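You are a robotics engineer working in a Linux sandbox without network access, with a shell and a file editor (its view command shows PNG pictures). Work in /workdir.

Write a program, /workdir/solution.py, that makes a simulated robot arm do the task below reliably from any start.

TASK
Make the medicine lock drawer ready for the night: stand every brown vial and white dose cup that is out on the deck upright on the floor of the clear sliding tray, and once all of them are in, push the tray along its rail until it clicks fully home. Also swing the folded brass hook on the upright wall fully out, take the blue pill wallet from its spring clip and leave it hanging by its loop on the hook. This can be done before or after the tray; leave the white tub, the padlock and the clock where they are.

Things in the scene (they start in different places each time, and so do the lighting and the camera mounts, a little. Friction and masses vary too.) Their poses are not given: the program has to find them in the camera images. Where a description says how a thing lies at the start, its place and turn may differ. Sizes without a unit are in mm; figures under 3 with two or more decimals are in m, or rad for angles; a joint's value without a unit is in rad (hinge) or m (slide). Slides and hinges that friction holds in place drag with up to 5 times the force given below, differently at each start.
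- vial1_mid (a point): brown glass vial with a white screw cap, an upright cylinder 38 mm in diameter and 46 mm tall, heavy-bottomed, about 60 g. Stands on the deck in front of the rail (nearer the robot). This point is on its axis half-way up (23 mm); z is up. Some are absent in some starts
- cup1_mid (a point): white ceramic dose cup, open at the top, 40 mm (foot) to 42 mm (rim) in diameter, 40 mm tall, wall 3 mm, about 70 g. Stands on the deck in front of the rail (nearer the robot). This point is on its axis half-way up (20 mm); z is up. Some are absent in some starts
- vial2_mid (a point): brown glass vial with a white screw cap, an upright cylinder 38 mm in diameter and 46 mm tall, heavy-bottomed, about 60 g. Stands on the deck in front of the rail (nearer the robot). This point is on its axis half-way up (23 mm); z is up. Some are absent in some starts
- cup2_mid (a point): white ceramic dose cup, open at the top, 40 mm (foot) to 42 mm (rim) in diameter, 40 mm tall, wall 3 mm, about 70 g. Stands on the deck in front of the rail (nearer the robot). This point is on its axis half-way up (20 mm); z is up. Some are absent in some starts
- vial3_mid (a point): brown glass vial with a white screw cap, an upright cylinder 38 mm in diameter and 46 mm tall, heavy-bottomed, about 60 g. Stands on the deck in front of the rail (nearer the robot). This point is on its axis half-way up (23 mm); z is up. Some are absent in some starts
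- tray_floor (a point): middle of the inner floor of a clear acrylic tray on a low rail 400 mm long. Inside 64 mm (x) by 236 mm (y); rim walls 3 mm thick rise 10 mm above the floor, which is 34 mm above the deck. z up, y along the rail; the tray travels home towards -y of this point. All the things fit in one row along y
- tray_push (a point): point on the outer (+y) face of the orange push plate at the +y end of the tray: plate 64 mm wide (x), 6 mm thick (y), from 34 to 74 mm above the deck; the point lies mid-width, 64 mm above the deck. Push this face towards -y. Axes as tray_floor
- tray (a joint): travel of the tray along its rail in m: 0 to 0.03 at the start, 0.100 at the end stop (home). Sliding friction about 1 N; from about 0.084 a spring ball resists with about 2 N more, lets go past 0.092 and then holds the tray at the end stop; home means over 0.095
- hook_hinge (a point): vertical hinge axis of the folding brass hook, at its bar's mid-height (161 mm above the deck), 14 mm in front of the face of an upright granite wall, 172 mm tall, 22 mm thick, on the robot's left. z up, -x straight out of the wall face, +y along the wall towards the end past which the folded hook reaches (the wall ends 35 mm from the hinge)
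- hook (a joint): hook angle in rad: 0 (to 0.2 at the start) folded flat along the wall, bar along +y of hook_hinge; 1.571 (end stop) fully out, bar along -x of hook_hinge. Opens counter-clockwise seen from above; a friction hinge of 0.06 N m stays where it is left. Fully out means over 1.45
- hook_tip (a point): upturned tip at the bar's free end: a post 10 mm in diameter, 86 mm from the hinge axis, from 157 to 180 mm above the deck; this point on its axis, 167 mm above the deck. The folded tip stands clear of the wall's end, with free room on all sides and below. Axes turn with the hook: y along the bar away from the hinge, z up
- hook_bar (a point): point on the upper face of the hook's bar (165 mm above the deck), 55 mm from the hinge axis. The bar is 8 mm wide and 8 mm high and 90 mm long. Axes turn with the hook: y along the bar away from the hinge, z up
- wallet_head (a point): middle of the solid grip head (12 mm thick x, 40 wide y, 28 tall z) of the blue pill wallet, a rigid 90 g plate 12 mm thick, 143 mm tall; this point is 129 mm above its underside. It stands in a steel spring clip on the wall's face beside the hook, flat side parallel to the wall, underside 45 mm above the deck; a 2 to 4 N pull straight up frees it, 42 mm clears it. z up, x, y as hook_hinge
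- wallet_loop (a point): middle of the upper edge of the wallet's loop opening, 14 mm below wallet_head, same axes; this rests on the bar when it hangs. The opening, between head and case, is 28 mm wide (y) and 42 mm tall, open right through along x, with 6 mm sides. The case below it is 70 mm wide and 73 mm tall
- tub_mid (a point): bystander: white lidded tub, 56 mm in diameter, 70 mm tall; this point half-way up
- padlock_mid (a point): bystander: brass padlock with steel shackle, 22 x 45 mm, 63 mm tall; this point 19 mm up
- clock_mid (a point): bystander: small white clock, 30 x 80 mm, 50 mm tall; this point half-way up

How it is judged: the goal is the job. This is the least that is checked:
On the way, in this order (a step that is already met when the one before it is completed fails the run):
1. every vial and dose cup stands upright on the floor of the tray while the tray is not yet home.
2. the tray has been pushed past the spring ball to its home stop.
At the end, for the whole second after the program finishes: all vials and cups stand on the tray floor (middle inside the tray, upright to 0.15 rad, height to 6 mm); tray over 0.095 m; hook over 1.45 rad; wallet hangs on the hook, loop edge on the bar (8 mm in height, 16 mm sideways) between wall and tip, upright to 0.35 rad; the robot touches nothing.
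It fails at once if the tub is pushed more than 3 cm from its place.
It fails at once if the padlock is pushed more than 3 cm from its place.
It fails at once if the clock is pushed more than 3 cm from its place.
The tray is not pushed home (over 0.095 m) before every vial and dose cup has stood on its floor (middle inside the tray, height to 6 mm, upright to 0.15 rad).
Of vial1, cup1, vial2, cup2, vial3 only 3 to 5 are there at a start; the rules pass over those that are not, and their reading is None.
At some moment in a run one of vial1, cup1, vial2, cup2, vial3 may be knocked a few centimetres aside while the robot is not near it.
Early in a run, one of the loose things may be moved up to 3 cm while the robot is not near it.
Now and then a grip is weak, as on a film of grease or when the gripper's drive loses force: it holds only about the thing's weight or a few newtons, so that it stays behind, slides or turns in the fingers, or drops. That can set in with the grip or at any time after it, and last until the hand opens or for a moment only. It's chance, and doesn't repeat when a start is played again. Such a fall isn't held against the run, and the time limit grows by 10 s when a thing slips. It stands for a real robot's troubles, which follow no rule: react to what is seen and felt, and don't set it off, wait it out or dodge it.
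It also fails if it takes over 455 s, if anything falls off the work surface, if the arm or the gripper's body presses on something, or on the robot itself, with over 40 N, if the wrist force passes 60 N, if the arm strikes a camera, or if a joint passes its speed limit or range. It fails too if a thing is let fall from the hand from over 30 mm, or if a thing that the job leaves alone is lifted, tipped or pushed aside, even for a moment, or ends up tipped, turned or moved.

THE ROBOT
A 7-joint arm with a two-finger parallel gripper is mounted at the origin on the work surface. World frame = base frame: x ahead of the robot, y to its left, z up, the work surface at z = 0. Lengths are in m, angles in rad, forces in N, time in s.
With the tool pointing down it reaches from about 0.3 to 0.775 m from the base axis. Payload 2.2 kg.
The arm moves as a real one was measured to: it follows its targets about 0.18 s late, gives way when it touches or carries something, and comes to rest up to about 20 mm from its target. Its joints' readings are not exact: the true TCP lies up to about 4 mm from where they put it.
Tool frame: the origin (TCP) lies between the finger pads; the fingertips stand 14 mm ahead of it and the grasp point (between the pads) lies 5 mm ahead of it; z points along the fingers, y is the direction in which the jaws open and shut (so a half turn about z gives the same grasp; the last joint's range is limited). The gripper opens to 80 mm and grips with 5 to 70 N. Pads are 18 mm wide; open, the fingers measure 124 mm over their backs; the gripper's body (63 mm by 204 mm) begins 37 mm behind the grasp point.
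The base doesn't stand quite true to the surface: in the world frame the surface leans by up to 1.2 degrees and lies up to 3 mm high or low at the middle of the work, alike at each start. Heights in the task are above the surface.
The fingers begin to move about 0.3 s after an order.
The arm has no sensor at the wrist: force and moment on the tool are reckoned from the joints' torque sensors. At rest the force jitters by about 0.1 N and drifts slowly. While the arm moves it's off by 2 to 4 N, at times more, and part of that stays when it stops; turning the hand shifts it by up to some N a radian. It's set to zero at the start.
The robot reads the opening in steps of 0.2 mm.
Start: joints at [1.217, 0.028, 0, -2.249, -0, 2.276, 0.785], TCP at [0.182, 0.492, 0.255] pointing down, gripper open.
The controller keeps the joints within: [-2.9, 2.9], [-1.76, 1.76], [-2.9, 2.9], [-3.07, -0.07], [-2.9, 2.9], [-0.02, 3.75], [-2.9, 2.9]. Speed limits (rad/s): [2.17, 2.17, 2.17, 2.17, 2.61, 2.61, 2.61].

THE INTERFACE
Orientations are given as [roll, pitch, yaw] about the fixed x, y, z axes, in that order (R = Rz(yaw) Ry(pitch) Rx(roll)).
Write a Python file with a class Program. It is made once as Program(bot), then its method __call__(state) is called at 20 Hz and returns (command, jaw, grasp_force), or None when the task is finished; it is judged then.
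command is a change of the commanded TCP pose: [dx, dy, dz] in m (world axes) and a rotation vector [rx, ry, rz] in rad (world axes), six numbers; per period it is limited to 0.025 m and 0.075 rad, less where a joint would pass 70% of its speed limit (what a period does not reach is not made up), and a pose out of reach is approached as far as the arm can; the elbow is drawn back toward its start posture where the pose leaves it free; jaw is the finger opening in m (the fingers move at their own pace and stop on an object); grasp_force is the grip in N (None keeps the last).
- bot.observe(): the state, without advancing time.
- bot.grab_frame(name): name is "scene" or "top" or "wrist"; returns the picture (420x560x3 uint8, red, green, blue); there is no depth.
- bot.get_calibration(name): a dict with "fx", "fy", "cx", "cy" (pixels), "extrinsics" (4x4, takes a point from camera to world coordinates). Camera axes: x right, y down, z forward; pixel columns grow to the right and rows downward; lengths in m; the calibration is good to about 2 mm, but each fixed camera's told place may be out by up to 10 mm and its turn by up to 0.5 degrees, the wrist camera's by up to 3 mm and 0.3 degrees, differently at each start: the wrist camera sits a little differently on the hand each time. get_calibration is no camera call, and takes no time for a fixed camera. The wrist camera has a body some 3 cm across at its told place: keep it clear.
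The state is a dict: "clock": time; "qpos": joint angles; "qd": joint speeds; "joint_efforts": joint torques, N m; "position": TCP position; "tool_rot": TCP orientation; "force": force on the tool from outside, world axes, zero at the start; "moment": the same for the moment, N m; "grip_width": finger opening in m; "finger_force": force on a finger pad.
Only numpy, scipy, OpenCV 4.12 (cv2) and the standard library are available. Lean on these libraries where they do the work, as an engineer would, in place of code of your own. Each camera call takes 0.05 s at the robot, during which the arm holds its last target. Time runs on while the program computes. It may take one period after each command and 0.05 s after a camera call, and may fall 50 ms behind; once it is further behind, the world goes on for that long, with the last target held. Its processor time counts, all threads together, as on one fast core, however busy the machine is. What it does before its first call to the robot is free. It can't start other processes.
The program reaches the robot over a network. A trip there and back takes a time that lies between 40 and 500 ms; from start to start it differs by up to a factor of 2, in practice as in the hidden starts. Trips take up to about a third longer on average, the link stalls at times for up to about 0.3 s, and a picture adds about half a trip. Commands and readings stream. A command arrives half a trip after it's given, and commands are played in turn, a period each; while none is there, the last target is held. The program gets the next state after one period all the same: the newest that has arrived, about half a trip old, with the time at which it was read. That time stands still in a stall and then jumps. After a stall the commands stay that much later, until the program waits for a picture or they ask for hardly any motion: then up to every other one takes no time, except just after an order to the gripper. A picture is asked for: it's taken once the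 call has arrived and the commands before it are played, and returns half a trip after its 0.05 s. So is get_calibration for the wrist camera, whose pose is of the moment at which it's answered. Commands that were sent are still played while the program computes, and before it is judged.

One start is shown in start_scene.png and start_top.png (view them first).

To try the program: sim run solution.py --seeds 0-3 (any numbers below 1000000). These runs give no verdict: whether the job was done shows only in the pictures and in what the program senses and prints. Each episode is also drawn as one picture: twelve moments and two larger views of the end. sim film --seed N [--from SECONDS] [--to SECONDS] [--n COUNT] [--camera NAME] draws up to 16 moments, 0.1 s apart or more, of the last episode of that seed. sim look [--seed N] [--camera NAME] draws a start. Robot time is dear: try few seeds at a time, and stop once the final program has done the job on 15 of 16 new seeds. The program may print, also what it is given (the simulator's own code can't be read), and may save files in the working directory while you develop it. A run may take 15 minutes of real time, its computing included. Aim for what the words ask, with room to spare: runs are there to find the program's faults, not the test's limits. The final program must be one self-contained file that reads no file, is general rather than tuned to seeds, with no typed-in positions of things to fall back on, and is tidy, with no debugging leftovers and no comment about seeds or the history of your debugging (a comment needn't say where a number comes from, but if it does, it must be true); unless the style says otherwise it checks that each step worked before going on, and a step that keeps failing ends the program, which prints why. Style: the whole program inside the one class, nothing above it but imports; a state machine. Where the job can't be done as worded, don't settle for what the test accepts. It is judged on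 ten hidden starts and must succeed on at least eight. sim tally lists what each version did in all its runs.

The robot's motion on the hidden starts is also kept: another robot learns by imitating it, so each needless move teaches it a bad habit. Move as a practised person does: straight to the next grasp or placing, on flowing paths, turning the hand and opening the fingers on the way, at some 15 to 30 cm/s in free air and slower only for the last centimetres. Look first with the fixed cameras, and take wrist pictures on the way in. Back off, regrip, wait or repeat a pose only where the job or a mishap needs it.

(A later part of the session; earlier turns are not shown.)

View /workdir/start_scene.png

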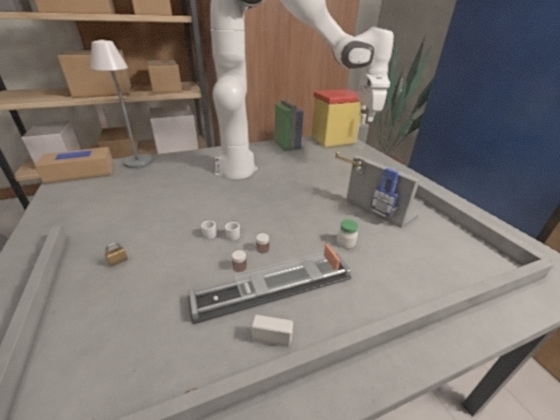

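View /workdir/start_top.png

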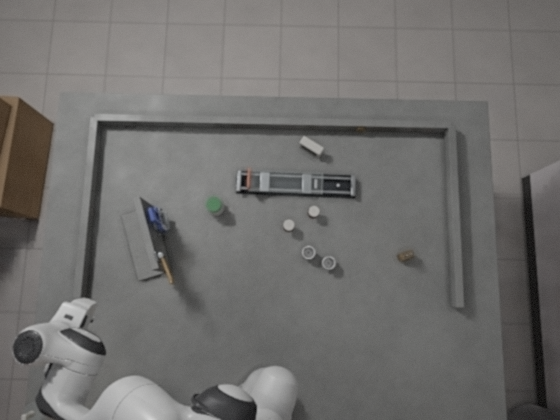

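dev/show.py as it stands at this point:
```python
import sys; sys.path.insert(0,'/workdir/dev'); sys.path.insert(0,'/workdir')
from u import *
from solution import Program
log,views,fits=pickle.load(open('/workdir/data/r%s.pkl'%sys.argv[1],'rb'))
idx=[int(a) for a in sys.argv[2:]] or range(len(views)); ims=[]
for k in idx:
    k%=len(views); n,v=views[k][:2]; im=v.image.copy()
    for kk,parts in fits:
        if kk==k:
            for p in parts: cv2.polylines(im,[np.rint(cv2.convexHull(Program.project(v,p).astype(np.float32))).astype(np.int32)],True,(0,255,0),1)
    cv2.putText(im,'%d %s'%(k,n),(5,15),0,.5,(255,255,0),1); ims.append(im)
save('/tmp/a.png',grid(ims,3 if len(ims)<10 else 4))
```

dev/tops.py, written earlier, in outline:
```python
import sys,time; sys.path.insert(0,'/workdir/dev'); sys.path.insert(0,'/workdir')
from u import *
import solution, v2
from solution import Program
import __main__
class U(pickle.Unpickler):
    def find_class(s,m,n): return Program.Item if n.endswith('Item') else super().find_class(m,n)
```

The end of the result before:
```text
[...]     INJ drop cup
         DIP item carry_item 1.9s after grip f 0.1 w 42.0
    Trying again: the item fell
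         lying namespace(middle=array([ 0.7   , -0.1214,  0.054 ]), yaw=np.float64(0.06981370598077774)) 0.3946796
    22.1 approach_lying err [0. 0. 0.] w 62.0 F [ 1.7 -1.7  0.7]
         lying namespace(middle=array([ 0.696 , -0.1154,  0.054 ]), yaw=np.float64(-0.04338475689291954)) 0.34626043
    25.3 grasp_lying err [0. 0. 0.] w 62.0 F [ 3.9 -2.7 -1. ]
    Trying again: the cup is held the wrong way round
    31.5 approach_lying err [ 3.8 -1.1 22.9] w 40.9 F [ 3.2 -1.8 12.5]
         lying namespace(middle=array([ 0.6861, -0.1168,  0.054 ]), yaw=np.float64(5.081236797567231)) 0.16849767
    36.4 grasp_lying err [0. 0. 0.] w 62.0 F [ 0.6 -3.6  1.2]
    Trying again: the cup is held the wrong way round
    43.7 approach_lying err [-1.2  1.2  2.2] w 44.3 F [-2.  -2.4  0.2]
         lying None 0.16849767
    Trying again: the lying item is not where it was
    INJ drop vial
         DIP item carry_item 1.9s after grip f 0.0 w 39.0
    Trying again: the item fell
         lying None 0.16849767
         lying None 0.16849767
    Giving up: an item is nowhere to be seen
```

```bash
cd /workdir; for s in 2 3 4 5; do cp data/r$s.pkl data/i$s.pkl; done; cp /tmp/out.txt /tmp/i.txt; awk '/^seed 2:/,/^seed 3:/' /tmp/out.txt | grep -v "look err" | sed -n 4,62p | cut -c1-170; python3 dev/show.py 2 1 2 3 4 5 6 7 8 9 10 11 -1;  cp /tmp/a.png /tmp/b.png; python3 dev/show.py 5 2 3 4 5 6 7 8 9 10 11 12 13 14 15 -3 -1
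```

View /tmp/b.png

View /tmp/a.png

```text
    data/run_220486837736.pkl
    0.0 approach_item err [-0.1 -0.3 -2.4] w 80.6 F [0. 0. 0.]
         tops [('vial', [580.3, -91.7, -4.5]), ('vial', [552.2, 0.7, -5.2])]
    5.8 grasp_item err [0. 0. 0.] w 62.0 F [-2.7 -2.6  1.4]
    8.6 carry_item err [0. 0. 0.] w 37.5 F [-1.1 -1.5  0.2]
         DIP item carry_item 0.2s after grip f 7.1 w 37.7
    Trying again: the grip on the item is weak
    8.8 grasp_item err [  0.1  -0.1 -12.1] w 37.7 F [-0.8 -1.7 -0.1]
    10.8 carry_item err [0. 0. 0.] w 37.5 F [-0.2 -1.9  1.7]
    INJ drop vial
         DIP item carry_item 1.4s after grip f 0.0 w 39.0
    Trying again: the item fell
    13.2 search_item err [-0.  0. -0.] w 0.5 F [-1.6 -1.3 -0.1]
         tops []
         tops [('vial', [549.9, -4.1, -9.0]), ('cup', [527.2, -234.7, -1.5])]
    15.2 approach_item err [0. 0. 0.] w 62.0 F [1.1 0.8 0.3]
         tops [('vial', [551.2, -2.1, -3.7])]
    17.7 grasp_item err [0. 0. 0.] w 62.0 F [ 0.7 -0.6 -1. ]
    19.6 carry_item err [0. 0. 0.] w 37.5 F [-0.9  1.4 -1.7]
    INJ drop vial
         DIP item carry_item 1.8s after grip f 0.0 w 39.0
    Trying again: the item fell
    22.4 search_item err [ 0.  0. -0.] w 0.5 F [ 0.2 -1.5 -0.2]
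         tops [('vial', [685.0, -160.8, 25.8])]
         tops [('cup', [688.5, -170.5, 8.3]), ('cup', [527.2, -235.3, -3.0])]
    24.4 approach_item err [0. 0. 0.] w 62.0 F [ 2.2 -0.2  3. ]
         tops [('vial', [690.2, -155.7, 31.0])]
    26.4 grasp_item err [0. 0. 0.] w 62.0 F [-0.1 -1.4 -1. ]
    28.4 carry_item err [0. 0. 0.] w 37.5 F [-1.2  0.4 -0.3]
         tops []
    30.1 place_item err [ 0. -0.  0.] w 37.5 F [-0.3 -1.5  0.2]
    Trying again: the item met something above the tray's floor
    31.7 return_item err [ 7.8 -5.2 35.8] w 37.5 F [-0.9 -1.8 17.3]
    34.2 search_item err [-1.5 -0.1  1.9] w 37.5 F [-0.8 -1.   1.8]
         tops [('vial', [684.9, -163.1, 26.6])]
         tops [('vial', [686.8, -172.2, 10.4])]
    36.5 approach_item err [0. 0. 0.] w 62.0 F [ 0.   1.2 -0.2]
         tops [('vial', [688.3, -155.7, 28.9])]
    38.9 grasp_item err [0. 0. 0.] w 62.0 F [-0.7  0.3 -0.1]
    41.0 carry_item err [0. 0. 0.] w 37.5 F [-4.7  0.9  0.1]
         tops []
    42.6 place_item err [ 0. -0.  0.] w 37.5 F [ 2.  -1.1  2.2]
    Trying again: the item met something above the tray's floor
    44.2 return_item err [ 6.8 -3.7 31.8] w 37.5 F [-0.4 -1.8 15.9]
    46.9 search_item err [-1.5  0.1  2.2] w 37.5 F [ 0.7 -0.   0.7]
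         tops [('vial', [685.2, -161.9, 25.7])]
         tops [('cup', [691.5, -186.8, -6.8])]
    49.2 approach_item err [0. 0. 0.] w 62.0 F [ 1.   0.5 -0.1]
         tops [('vial', [665.7, -130.1, 30.9])]
    51.5 grasp_item err [0. 0. 0.] w 62.0 F [-0.4  2.1 -1.1]
    53.6 carry_item err [0. 0. 0.] w 37.5 F [-1.6  0.4 -2.5]
         tops []
    55.2 place_item err [ 0.1 -0.   0.1] w 37.5 F [-1.9 -0.6  0.8]
    Trying again: the item met something above the tray's floor
    56.8 return_item err [ 8.  -6.  31.4] w 37.5 F [-0.6 -1.5 14.7]
    59.2 search_item err [-0.6  1.4  3.1] w 37.5 F [-0.9  0.9  1.7]
         tops [('vial', [664.3, -134.6, 27.3])]
         tops [('vial', [665.2, -142.8, 10.4])]
    61.5 approach_item err [0. 0. 0.] w 62.0 F [-0.4 -0.8 -1.2]
```

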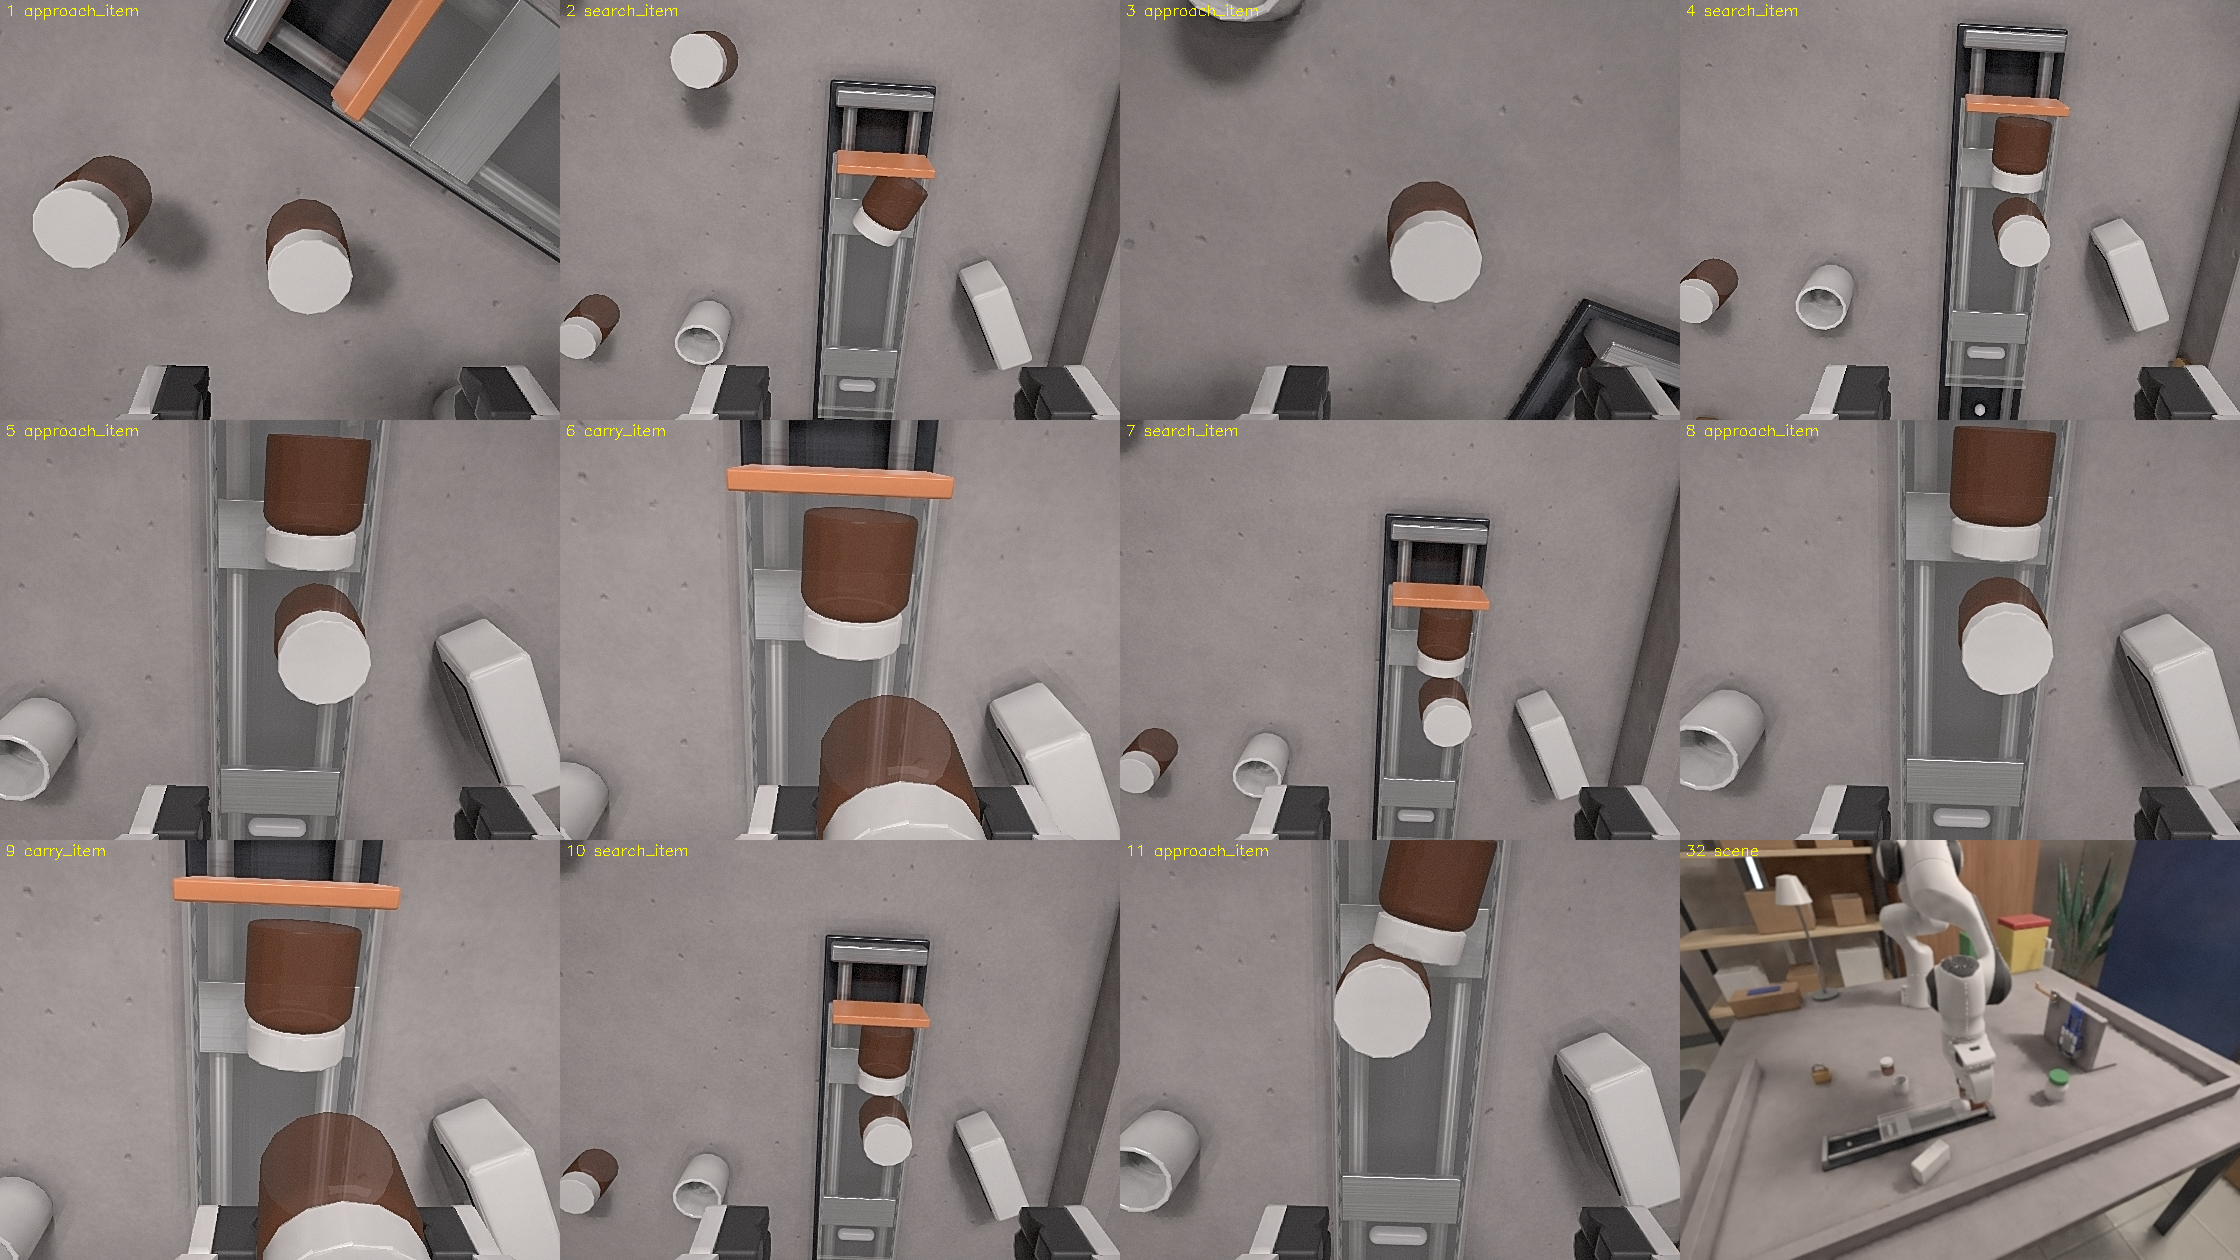

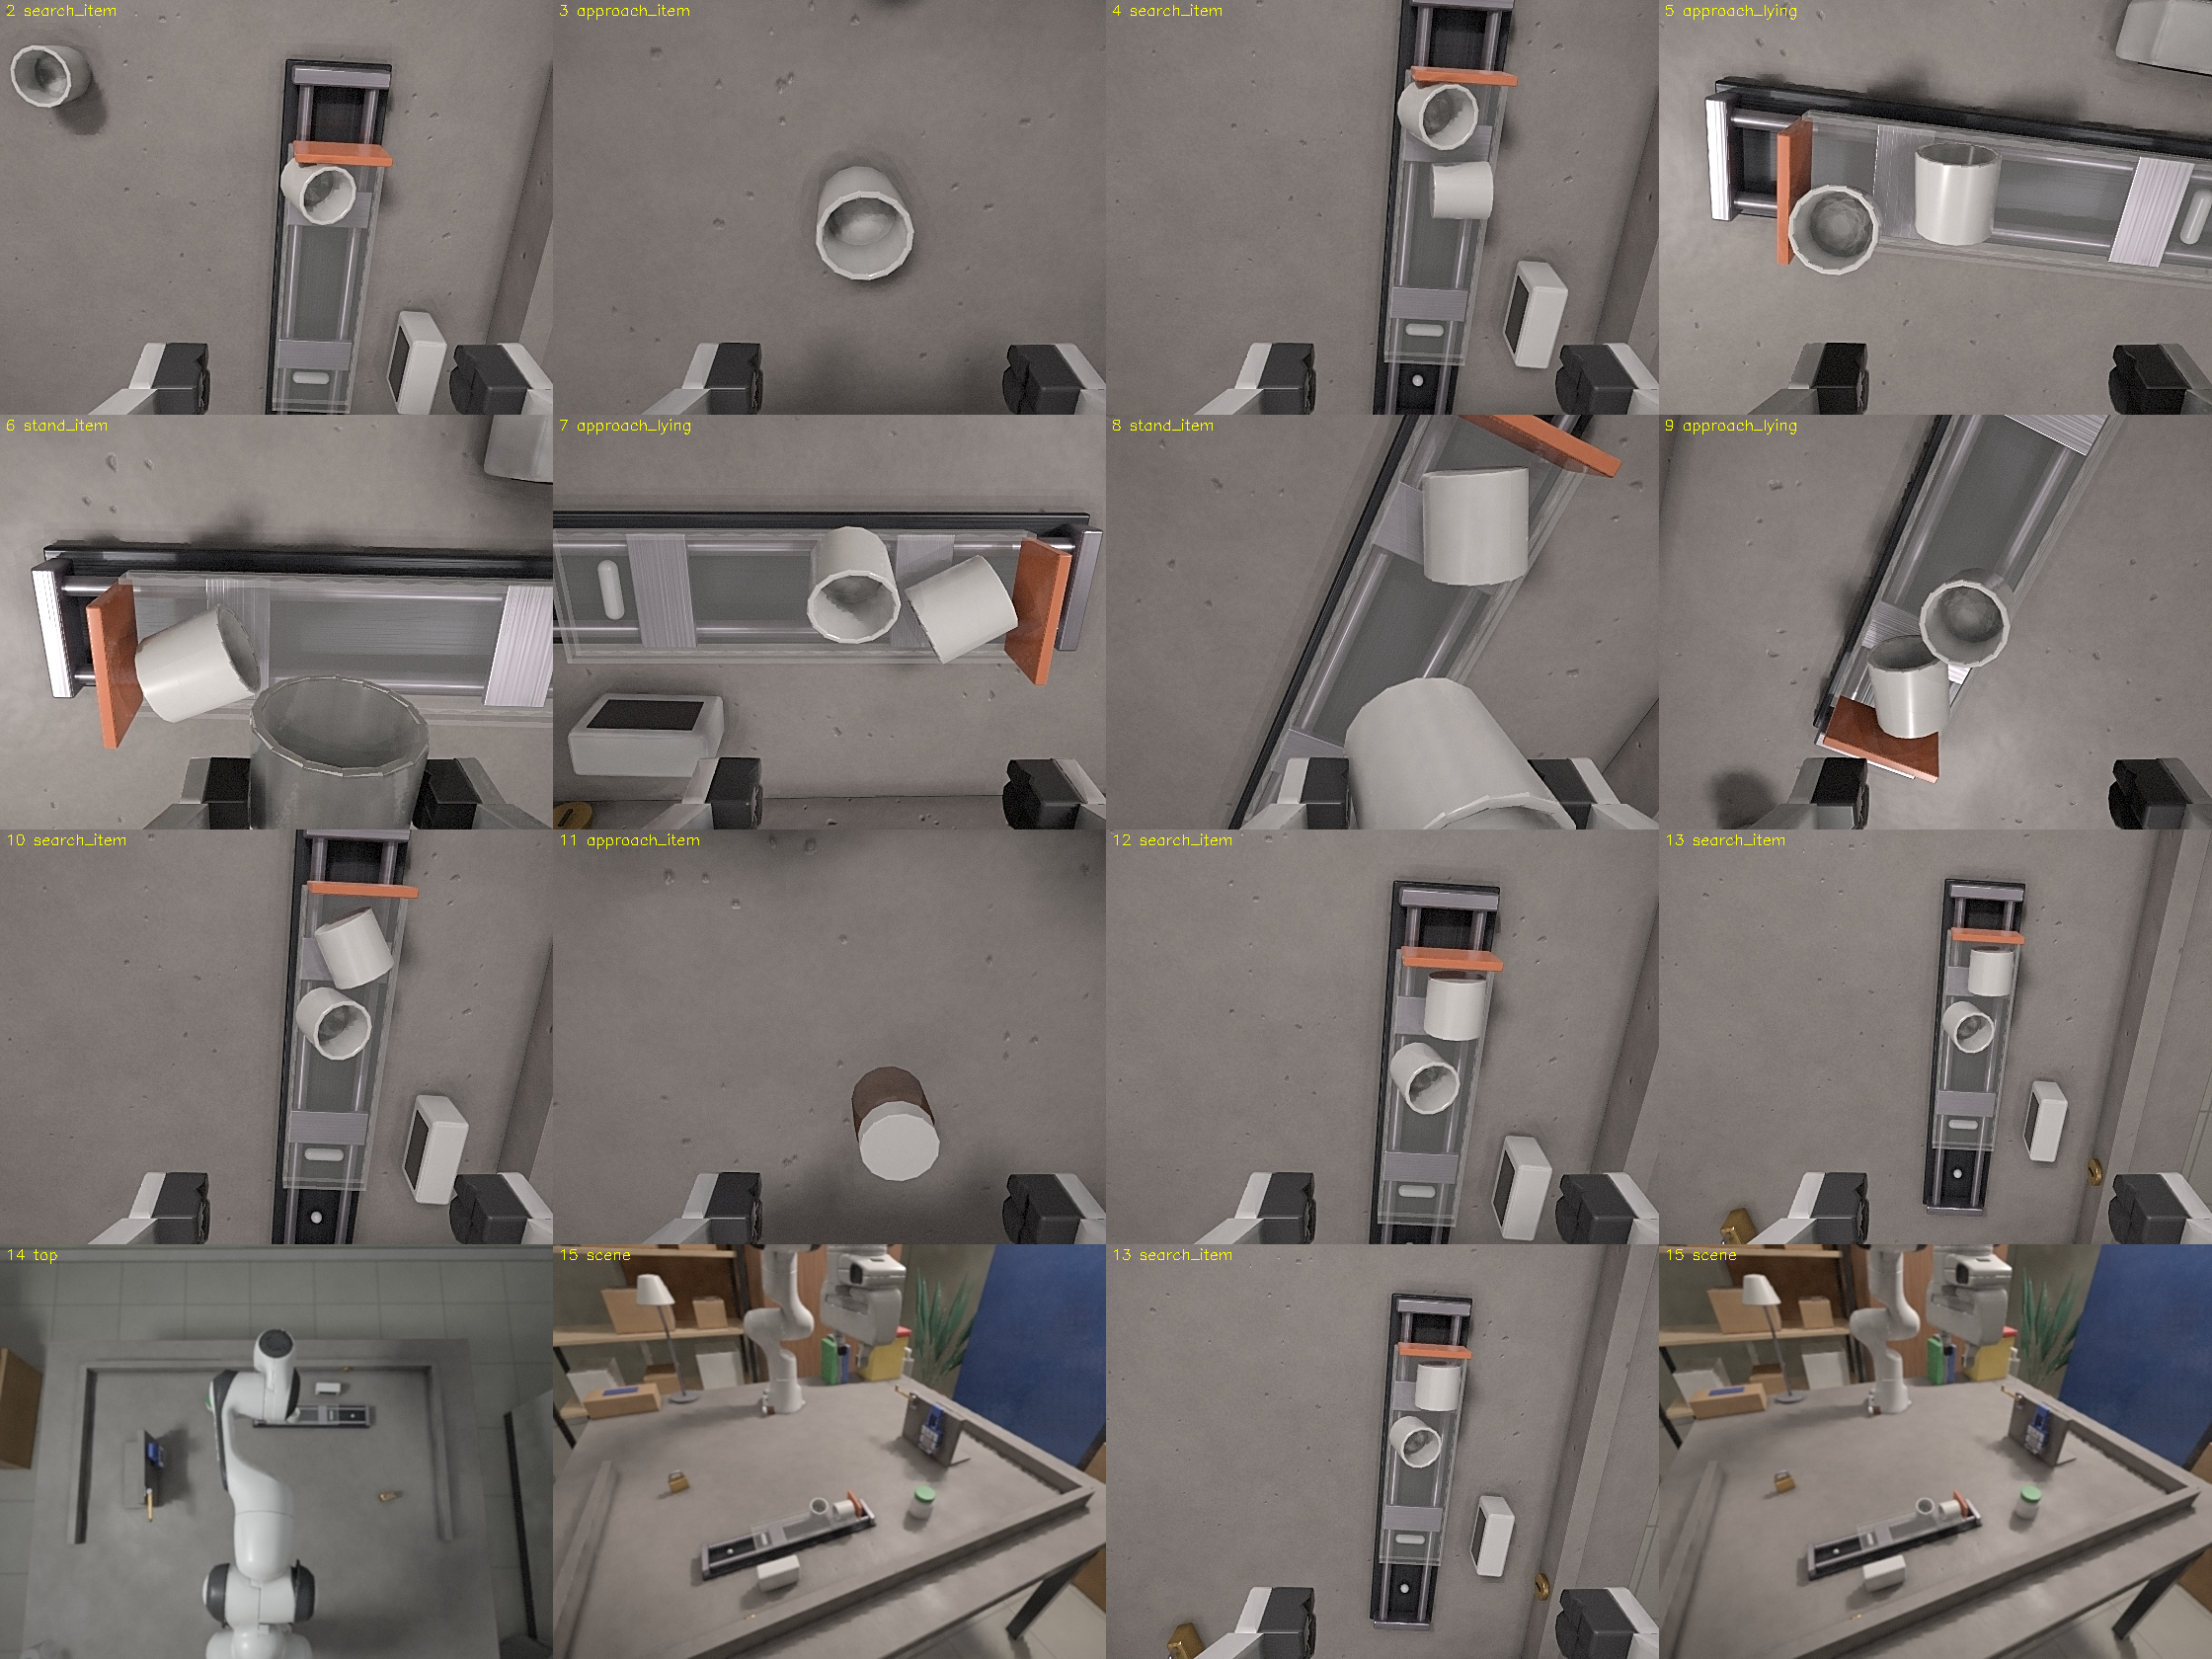

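```bash
cd /workdir; awk '/^seed 4:/,/^seed 5:/' /tmp/i.txt | grep -v "look err" | tail -22 | cut -c1-190; python3 dev/show.py 4 -9 -8 -7 -6 -5 -4 -3 -2 -1; sim film --seed 4 --from 51 --to 63 --n 12 --camera scene; python3 - <<'E'
import sys; sys.path.insert(0,'/workdir/dev')
from tops import *
log,views,fits=pickle.load(open('data/i5.pkl','rb'))
P=Program(None)
for k in (6,8):
    n,v,st,pk=views[k]; P.now=st; P.tray,P.wall,P.items,P.loaded,P.item,P.held,*_=loads(pk)
    f=P.find_tops; P.find_tops=lambda *a:print(f(*a)) or []; P.sees_cup_mouth(v); P.find_tops=f
E
```

View /tmp/a.png

```text
         DIP item carry_item 2.4s after grip f 0.0 w 39.7
    Trying again: the item fell
    45.6 search_item err [0. 0. 0.] w 0.5 F [ 0.7  0.6 -1.1]
         tops [('vial', [694.3, -36.7, 42.3])]
         tops []
         lying namespace(middle=array([ 0.5577, -0.1068,  0.02  ]), yaw=np.float64(2.4331516941362104)) 0.34624085
    47.7 approach_lying err [0. 0. 0.] w 62.0 F [ 2.  -1.7  1. ]
         lying namespace(middle=array([ 0.5659, -0.1076,  0.02  ]), yaw=np.float64(2.422951491671153)) 0.30533406
    50.6 grasp_lying err [0. 0. 0.] w 62.0 F [ 6.3 -1.3  0.7]
    53.0 stand_item err [0. 0. 0.] w 37.5 F [ 5.2 -1.3  0.3]
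    59.6 approach_item err [   1.5   45.8 -141. ] w 61.5 F [ 2.3  1.2 -2.8]
         tops [('vial', [524.3, -108.6, -4.5])]
    62.6 grasp_item err [0. 0. 0.] w 62.0 F [2.6 0.3 0.2]
    64.8 carry_item err [0. 0. 0.] w 37.5 F [ 2.5 -0.8 -0.3]
         tops []
    67.5 place_item err [ 0.   0.1 -0. ] w 37.5 F [ 2.7 -1.1 -0.9]
    69.4 approach_item err [-0.5  0.7 -0.4] w 37.5 F [ 1.3  0.1 -0.5]
         tops [('cup', [646.8, 57.5, -0.7])]
    72.3 grasp_item err [0. 0. 0.] w 62.0 F [ 4.4 -0.2  2.4]
    Giving up: there is no room for the hand round the item
    72.3 None err [0. 0. 0.] w 62.0 F [ 4.4 -0.2  2.4]
seed 5: ran (68.72 s, 1.58 s of it while the program computed)
picture: /workdir/pics/part_1_4.png
[namespace(kind='cup', foot=array([-0.0069,  0.0008,  0.    ]), clear=np.False_, score=np.float64(0.7395833333333334)), namespace(kind='vial', foot=array([ 0.0011, -0.0011,  0.    ]), clear=np.False_, score=np.float64(0.75)), namespace(kind='vial', foot=array([-0.0187, -0.0384,  0.    ]), clear=np.False_, score=np.float64(0.6041666666666666))]
[]
```

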